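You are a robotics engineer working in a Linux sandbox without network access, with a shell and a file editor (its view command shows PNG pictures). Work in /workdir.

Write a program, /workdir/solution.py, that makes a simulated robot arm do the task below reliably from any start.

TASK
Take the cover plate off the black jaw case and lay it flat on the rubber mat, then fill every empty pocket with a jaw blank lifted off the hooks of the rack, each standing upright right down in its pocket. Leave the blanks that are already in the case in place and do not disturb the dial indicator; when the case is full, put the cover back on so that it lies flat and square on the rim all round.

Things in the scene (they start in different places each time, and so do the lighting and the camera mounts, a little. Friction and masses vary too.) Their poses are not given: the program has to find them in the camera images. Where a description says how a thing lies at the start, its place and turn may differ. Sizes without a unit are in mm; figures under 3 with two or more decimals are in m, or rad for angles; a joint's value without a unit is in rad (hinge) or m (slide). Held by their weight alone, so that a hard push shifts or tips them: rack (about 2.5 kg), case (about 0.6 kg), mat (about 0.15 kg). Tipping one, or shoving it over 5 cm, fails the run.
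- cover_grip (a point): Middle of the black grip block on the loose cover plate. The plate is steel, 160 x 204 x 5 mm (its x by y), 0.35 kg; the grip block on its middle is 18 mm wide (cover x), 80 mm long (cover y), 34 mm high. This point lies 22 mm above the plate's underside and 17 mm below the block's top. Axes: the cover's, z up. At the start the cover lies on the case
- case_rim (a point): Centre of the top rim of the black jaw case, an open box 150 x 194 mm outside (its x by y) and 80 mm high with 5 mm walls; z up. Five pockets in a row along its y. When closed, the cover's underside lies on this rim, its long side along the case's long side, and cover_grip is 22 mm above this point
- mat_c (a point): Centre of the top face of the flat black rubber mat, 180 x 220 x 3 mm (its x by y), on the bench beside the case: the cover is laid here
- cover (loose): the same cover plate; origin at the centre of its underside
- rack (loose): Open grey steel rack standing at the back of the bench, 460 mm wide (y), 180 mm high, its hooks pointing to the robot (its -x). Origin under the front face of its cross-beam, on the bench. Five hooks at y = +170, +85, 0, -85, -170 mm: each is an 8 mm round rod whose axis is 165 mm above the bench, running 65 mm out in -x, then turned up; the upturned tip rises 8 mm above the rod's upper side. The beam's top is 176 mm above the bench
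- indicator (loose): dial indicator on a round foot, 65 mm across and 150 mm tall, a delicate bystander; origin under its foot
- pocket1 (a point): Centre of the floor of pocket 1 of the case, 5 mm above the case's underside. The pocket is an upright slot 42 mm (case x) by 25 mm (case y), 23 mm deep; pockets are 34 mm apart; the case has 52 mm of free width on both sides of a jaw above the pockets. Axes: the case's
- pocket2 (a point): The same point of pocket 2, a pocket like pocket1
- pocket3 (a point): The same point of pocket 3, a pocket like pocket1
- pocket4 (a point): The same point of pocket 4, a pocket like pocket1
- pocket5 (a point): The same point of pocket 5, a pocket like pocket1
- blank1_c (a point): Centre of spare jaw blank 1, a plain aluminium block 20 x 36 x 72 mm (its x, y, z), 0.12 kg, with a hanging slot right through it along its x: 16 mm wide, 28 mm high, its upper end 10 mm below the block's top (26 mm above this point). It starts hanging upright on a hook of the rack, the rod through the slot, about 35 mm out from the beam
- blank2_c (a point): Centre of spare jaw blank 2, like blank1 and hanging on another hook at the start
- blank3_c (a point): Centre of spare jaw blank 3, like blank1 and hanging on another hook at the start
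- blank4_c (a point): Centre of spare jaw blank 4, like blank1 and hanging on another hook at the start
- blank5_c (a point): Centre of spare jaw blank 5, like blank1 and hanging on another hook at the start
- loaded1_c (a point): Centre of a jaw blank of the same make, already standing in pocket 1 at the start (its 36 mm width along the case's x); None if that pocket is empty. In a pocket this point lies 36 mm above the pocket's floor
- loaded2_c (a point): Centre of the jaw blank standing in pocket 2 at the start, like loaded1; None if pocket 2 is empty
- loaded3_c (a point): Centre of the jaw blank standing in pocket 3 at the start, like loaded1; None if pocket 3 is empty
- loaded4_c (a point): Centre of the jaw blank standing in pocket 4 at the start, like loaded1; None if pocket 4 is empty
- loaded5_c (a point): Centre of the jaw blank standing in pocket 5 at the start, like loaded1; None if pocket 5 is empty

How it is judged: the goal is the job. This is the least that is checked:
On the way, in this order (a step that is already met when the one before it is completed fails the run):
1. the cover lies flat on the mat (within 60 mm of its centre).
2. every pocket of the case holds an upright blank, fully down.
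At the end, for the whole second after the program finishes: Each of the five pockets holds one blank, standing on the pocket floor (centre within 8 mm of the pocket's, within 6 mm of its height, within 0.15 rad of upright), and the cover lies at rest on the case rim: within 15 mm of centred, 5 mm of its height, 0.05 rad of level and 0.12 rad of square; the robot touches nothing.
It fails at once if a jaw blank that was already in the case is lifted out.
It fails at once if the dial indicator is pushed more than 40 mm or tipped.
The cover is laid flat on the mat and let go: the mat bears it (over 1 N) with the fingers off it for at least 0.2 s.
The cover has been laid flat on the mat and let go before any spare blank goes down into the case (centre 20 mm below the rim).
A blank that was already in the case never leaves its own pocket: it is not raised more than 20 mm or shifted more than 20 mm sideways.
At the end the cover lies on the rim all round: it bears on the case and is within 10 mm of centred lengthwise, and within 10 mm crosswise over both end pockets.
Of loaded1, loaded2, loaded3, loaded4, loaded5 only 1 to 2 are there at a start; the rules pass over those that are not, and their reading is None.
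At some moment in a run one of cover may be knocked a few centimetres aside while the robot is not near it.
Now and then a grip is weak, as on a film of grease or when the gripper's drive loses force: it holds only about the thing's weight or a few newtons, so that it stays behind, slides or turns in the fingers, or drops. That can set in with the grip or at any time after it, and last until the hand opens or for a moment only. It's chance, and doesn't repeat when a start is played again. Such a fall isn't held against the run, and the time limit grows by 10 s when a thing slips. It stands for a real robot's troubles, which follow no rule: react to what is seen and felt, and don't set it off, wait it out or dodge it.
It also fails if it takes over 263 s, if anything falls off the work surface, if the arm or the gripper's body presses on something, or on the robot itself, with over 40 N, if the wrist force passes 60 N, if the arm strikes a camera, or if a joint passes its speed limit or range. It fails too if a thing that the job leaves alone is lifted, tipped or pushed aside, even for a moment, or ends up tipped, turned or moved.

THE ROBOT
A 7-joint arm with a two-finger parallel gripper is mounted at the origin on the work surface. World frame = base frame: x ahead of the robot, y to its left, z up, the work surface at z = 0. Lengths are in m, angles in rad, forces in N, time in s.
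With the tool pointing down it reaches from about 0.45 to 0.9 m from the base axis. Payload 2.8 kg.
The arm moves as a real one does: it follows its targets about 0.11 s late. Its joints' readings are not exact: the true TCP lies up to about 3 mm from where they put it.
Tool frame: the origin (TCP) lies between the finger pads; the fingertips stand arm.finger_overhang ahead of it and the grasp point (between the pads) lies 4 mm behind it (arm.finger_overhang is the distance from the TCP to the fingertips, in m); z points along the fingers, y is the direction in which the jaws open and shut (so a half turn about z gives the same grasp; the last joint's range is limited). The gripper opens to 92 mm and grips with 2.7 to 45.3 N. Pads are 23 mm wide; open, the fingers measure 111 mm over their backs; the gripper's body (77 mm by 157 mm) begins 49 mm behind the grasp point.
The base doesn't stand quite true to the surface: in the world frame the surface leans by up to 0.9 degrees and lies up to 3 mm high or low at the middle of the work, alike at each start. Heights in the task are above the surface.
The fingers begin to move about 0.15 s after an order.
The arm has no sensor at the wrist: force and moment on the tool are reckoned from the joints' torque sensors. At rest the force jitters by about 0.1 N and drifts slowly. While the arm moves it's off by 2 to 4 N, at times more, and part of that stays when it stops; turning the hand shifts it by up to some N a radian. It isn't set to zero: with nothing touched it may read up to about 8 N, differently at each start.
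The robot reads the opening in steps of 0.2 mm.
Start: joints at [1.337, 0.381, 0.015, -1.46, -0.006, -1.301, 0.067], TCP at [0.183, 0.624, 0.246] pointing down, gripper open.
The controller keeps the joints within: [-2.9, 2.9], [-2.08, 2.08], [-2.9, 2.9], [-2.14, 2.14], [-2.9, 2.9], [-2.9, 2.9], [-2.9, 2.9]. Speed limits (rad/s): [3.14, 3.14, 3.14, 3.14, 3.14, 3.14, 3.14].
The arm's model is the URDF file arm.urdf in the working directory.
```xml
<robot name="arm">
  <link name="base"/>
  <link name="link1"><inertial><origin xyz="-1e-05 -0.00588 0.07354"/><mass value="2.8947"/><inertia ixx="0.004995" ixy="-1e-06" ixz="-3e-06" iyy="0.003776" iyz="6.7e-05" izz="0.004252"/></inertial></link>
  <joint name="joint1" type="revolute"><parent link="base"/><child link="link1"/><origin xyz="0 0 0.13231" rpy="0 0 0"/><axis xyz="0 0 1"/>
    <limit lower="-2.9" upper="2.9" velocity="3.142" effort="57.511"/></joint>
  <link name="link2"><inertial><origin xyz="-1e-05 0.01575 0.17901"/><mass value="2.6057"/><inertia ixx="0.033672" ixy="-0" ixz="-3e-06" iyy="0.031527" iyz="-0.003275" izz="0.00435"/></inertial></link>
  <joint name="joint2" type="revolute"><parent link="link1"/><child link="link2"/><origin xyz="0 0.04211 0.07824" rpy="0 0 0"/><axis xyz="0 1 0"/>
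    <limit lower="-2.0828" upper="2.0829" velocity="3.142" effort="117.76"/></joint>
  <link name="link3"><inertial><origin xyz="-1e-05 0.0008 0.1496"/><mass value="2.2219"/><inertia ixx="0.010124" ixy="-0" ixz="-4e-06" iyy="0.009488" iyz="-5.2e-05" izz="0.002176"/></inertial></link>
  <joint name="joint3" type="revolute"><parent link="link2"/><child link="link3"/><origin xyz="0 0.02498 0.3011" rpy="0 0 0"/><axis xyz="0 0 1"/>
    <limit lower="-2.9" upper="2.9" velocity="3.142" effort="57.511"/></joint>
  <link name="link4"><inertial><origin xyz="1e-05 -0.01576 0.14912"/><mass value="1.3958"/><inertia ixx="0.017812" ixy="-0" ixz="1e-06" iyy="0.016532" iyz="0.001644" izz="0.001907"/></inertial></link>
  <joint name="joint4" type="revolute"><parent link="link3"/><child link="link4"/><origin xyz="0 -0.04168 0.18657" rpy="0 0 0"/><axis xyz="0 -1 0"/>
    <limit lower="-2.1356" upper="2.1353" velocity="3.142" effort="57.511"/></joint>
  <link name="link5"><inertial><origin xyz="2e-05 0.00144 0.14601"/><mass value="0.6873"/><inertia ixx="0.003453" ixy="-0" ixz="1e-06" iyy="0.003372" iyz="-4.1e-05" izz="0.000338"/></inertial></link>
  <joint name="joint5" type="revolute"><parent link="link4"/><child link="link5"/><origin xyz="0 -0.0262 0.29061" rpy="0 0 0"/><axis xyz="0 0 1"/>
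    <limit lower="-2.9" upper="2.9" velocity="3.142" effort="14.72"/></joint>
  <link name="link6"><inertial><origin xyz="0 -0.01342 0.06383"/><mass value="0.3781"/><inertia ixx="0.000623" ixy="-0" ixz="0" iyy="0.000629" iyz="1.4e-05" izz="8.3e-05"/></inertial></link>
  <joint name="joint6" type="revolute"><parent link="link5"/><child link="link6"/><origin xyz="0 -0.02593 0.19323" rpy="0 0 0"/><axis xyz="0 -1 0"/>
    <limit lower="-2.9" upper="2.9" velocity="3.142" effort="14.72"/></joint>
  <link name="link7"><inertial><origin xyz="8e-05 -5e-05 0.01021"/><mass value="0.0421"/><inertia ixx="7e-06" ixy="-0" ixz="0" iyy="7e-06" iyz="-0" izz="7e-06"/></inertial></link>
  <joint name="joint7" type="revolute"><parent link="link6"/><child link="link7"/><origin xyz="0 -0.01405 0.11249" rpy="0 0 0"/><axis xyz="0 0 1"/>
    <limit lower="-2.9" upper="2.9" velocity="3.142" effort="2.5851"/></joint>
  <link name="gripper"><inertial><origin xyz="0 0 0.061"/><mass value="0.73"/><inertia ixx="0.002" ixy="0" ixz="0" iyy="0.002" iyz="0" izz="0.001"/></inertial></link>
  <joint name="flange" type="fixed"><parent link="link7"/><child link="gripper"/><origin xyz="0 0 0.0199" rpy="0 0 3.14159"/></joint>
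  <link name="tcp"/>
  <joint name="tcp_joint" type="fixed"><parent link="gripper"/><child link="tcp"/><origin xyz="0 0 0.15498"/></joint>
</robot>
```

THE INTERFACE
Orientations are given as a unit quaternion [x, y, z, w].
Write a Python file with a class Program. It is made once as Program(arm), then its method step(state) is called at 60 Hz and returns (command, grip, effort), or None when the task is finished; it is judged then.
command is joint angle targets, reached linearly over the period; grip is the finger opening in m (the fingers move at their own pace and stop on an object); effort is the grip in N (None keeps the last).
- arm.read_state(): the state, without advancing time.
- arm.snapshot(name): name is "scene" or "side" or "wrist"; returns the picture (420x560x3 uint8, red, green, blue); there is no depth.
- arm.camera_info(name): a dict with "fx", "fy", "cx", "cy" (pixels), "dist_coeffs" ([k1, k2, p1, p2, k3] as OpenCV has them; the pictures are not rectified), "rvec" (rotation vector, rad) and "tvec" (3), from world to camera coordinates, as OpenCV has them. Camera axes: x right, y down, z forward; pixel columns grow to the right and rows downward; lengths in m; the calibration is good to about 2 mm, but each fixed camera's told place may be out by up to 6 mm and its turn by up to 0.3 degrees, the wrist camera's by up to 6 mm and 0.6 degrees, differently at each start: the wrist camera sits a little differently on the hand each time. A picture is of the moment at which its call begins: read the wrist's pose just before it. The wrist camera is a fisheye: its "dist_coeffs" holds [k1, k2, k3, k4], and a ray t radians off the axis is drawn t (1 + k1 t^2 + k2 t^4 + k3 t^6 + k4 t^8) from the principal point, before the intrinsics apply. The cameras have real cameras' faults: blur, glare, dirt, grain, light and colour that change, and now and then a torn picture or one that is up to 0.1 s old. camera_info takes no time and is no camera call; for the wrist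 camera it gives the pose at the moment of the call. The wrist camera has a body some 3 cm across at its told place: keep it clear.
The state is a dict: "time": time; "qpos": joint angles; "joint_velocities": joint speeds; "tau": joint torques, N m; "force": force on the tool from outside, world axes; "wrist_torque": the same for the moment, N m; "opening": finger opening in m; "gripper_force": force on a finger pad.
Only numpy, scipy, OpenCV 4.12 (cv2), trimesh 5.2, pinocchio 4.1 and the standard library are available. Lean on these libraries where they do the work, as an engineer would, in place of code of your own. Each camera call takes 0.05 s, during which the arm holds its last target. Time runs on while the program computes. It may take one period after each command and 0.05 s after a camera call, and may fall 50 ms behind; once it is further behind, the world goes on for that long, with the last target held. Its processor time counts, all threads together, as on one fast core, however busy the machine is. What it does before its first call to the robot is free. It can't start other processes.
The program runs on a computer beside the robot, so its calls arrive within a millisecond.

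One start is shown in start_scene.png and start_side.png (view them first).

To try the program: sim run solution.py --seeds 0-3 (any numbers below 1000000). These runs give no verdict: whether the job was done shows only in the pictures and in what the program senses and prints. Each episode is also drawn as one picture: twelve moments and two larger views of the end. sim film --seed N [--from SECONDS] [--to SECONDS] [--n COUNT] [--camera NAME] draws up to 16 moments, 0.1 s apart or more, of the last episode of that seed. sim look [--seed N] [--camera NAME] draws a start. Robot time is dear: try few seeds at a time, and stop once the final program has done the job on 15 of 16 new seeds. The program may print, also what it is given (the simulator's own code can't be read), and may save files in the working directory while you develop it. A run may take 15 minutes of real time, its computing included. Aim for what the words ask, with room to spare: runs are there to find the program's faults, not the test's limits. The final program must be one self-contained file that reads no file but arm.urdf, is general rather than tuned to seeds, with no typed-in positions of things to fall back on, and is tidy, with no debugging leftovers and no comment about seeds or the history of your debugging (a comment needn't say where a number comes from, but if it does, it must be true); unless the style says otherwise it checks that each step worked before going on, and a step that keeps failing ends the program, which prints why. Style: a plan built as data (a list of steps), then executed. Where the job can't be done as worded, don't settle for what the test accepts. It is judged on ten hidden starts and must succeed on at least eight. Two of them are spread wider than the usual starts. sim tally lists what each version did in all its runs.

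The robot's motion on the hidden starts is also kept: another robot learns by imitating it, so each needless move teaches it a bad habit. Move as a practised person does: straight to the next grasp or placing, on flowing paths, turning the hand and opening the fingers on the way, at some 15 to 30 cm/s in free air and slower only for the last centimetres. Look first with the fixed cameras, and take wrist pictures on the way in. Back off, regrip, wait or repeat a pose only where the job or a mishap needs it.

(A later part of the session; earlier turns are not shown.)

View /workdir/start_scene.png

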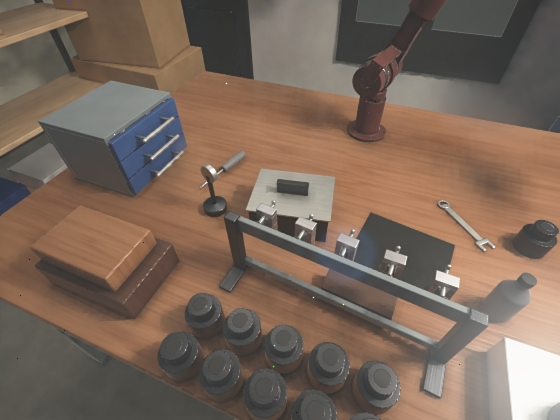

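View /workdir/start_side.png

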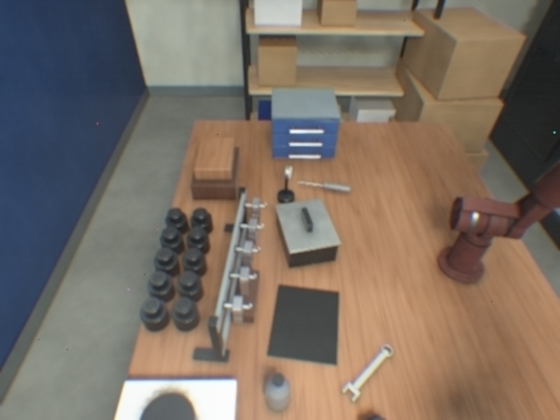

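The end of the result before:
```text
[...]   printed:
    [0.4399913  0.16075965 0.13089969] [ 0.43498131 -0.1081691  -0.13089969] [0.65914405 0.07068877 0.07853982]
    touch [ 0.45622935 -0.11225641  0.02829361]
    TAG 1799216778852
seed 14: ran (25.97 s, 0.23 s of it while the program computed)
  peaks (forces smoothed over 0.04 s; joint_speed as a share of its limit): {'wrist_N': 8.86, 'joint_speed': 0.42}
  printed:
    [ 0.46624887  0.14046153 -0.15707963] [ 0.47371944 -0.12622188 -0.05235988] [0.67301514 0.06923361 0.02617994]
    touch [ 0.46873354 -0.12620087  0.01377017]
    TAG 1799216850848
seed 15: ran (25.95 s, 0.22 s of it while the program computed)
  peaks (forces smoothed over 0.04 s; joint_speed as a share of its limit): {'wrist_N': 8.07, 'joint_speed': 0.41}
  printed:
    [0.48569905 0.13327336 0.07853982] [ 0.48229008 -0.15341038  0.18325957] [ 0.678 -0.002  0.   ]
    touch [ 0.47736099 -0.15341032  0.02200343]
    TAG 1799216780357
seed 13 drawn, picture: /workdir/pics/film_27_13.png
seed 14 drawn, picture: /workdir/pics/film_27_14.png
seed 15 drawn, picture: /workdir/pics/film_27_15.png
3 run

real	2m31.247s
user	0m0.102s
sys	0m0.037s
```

```bash
cd /workdir; python3 - <<'E'
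import pickle,cv2,numpy as np
for s in (13,14,15):
    d=pickle.load(open(f'data/e{s}.pkl','rb'))
    ims=[]
    for p in d['pics']:
        if p['name'] in('start','open'): continue
        im=p['img'].copy();cv2.putText(im,p['name'],(5,410),0,.6,(0,255,0));ims.append(im)
    ims+=[ims[0]*0]*(20-len(ims))
    cv2.imwrite(f'pics/w{s}.png',np.vstack([np.hstack(ims[i*4:i*4+4]) for i in range(5)])[...,::-1])
E
```

View /workdir/pics/w15.png

View /workdir/pics/film_27_13.png

View /workdir/pics/w14.png

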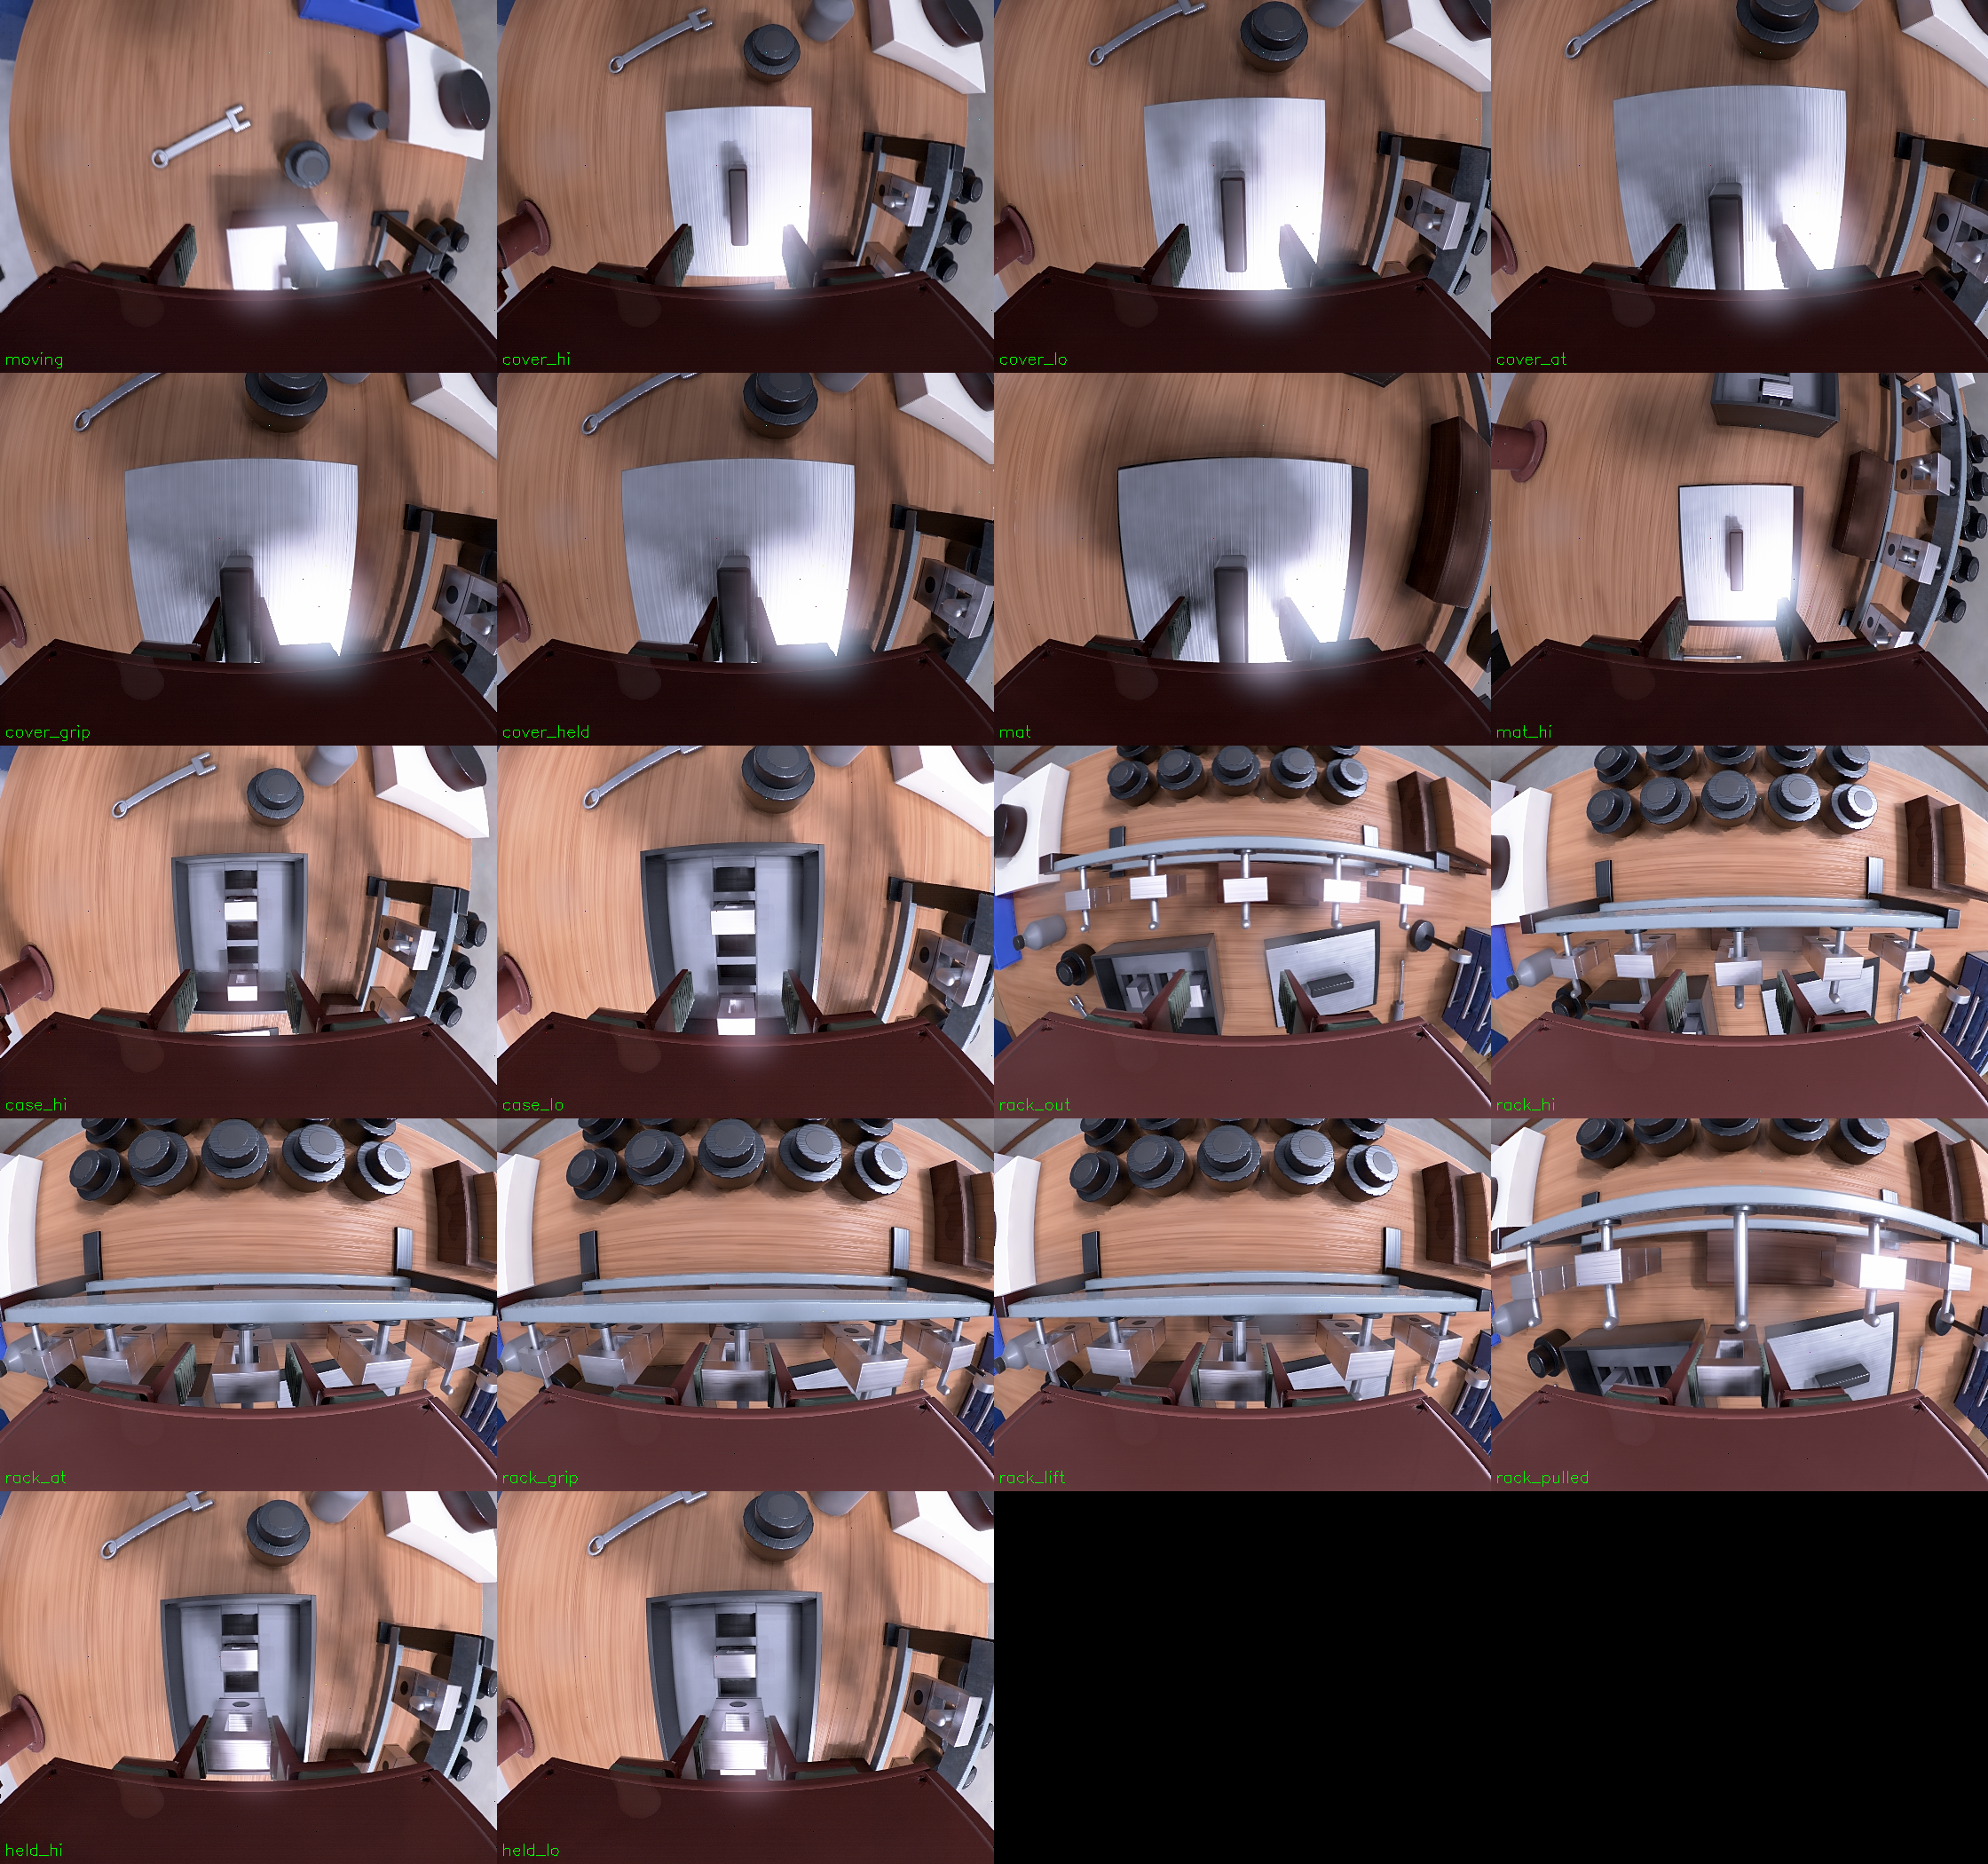

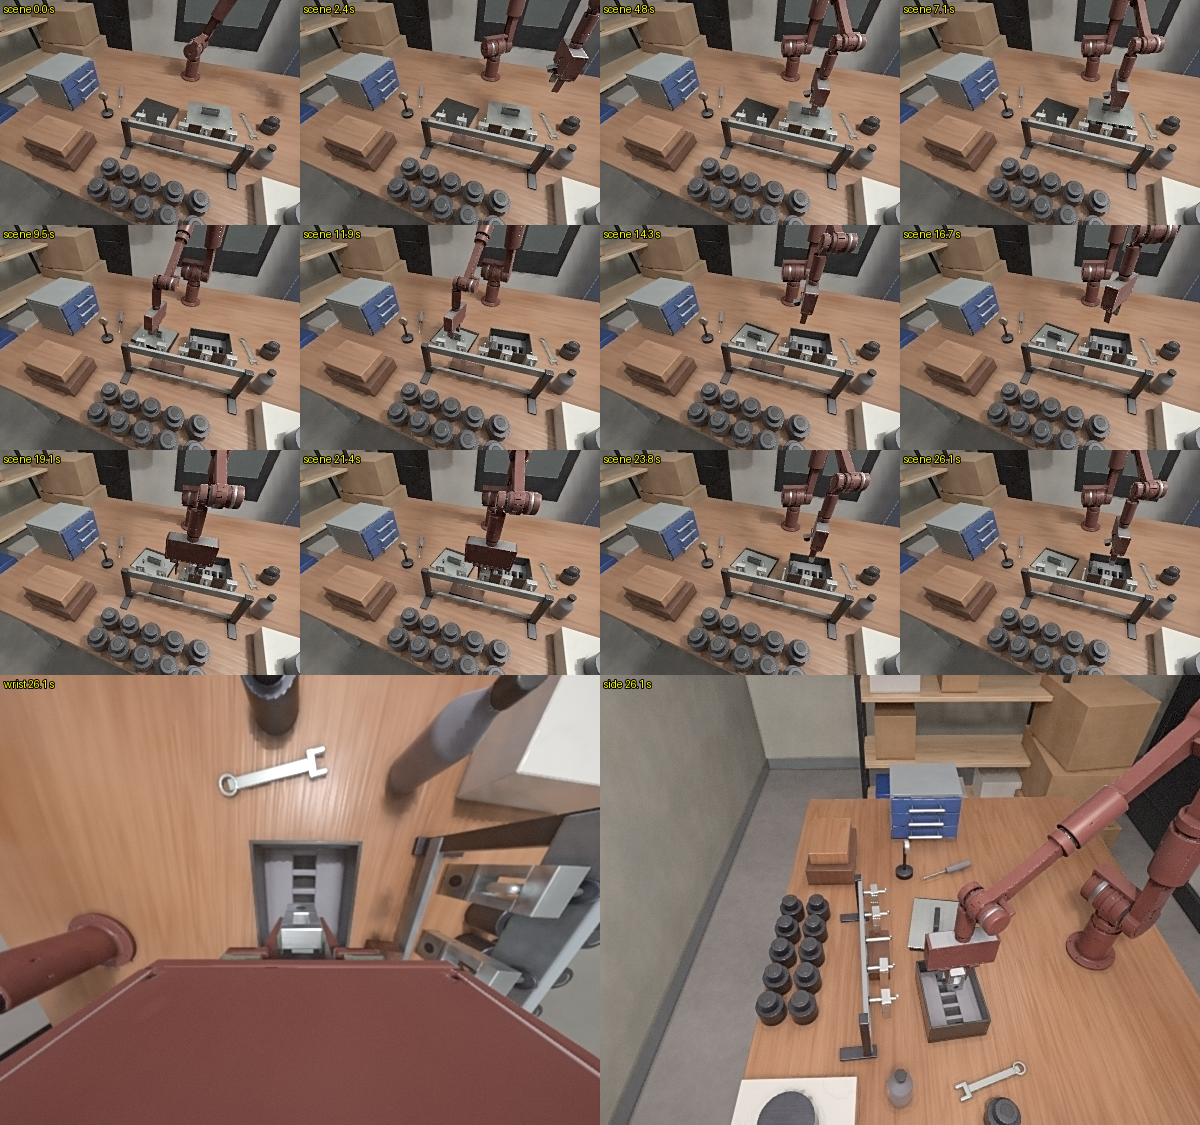

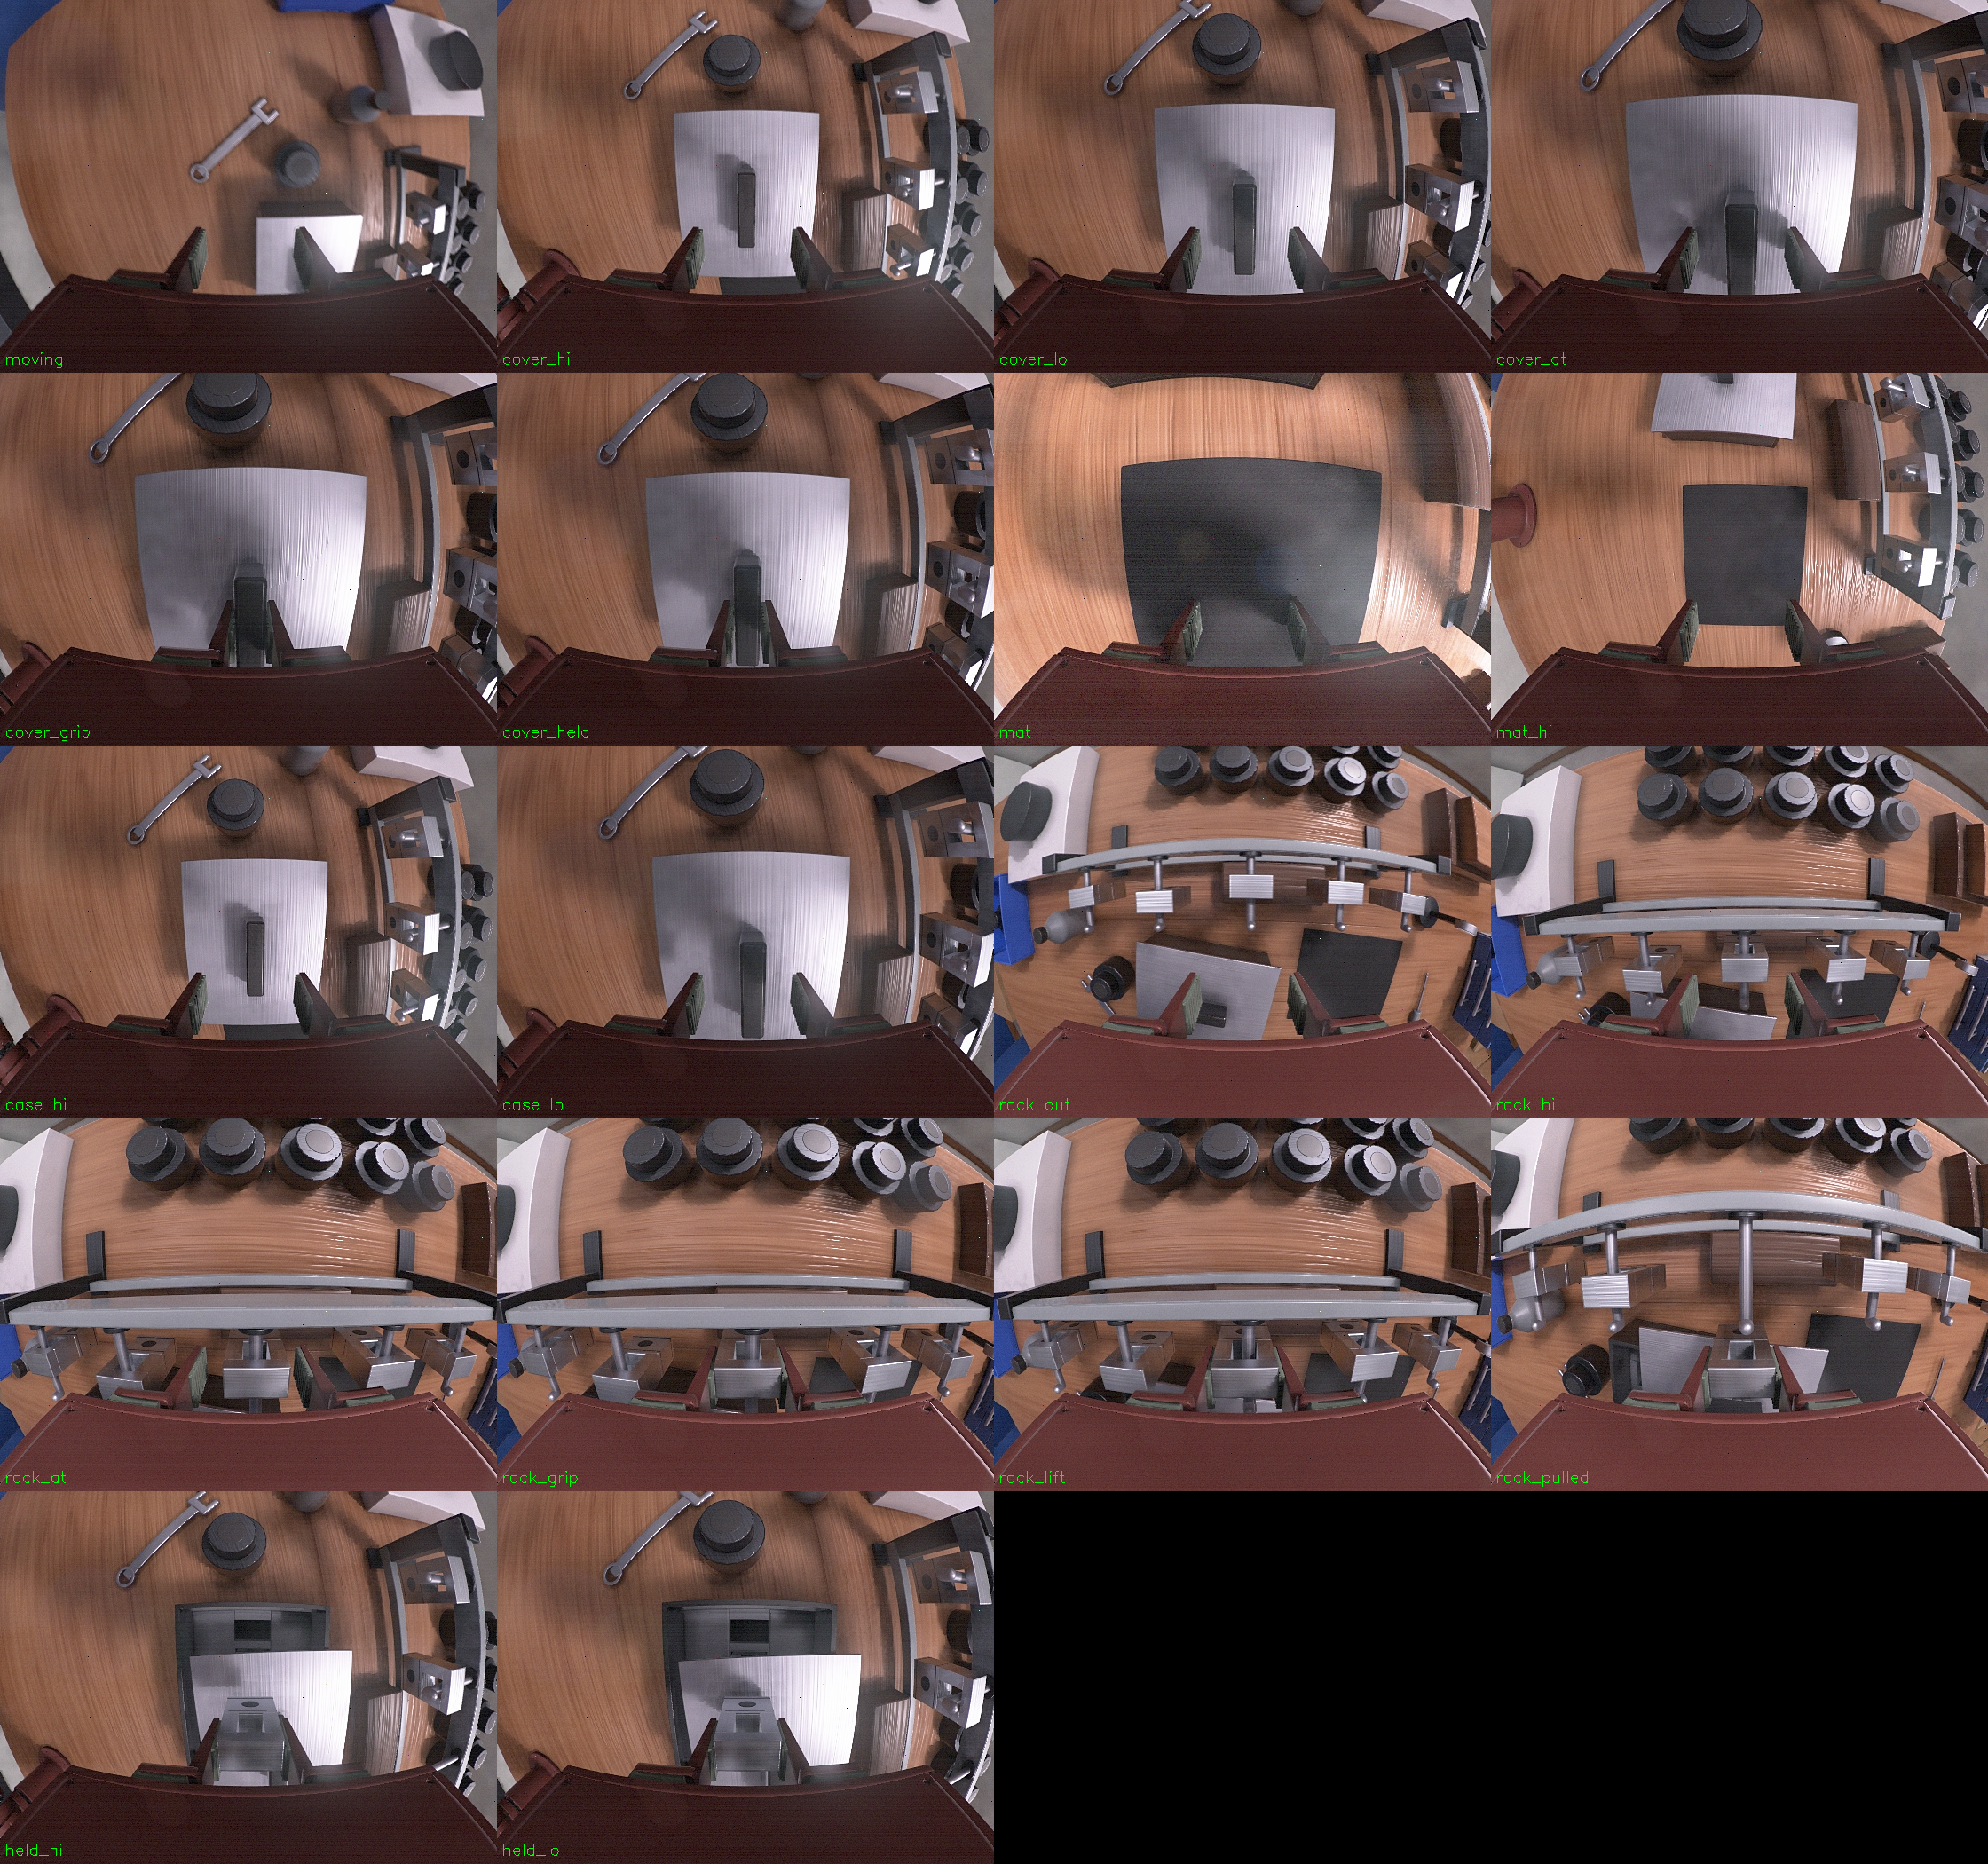

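```bash
cd /workdir; cat > dev/plot.py <<'E'
import pickle,cv2,numpy as np,sys
def plot(t,rows,fn,W=1900,H=190,marks=()):
    out=[]
    for name,Y in rows:
        Y=np.asarray(Y,float).reshape(len(t),-1);im=np.full((H,W,3),255,np.uint8);lo,hi=Y.min(),Y.max()+1e-9
        X=(t-t[0])/(t[-1]-t[0])*(W-60)+55
        for s in np.arange(np.ceil(t[0]),t[-1]):
            x=int((s-t[0])/(t[-1]-t[0])*(W-60)+55);cv2.line(im,(x,0),(x,H),(225,)*3);cv2.putText(im,'%d'%s,(x,H-2),0,.35,(0,0,0))
        for v in np.linspace(lo,hi,5):
            y=int(H-12-(v-lo)/(hi-lo)*(H-24));cv2.line(im,(55,y),(W,y),(225,)*3);cv2.putText(im,'%.3g'%v,(0,y+4),0,.4,(0,0,0))
        for k in range(Y.shape[1]):
            cv2.polylines(im,[np.c_[X,H-12-(Y[:,k]-lo)/(hi-lo)*(H-24)].astype(np.int32)],False,[(0,0,255),(0,160,0),(255,0,0),(0,0,0)][k%4],1,cv2.LINE_AA)
        cv2.putText(im,name,(60,14),0,.5,(0,0,0));out.append(im)
    cv2.imwrite(fn,np.vstack(out))
if __name__=='__main__':
    L=pickle.load(open(sys.argv[1],'rb'))['log']
    if len(sys.argv)>2: L=[l for l in L if float(sys.argv[2])<l['st']['time']<float(sys.argv[3])]
    t=np.array([l['st']['time'] for l in L]);g=lambda k:np.array([l['st'][k] for l in L])
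    P=np.array([l['T'][:3,3] for l in L]);C=np.array([l['p'][:3] for l in L])
    Cd=np.array([np.interp(t-.11,t+1/60,C[:,k]) for k in range(3)]).T
    V=np.linalg.norm(np.gradient(P,t,axis=0),axis=1)
    plot(t,[('pos',P),('speed',V),('pos-delayed cmd mm',np.clip((P-Cd)*1e3,-6,6)),('force',g('force')),('torque',g('wrist_torque')),('opening',np.c_[g('opening'),[l['grip'] for l in L]]),('gf',g('gripper_force'))],'pics/plot.png')
E
python3 dev/plot.py data/e14.pkl; cp pics/plot.png pics/p14.png;python3 dev/plot.py data/e15.pkl
```

View /workdir/pics/plot.png

View /workdir/pics/p14.png

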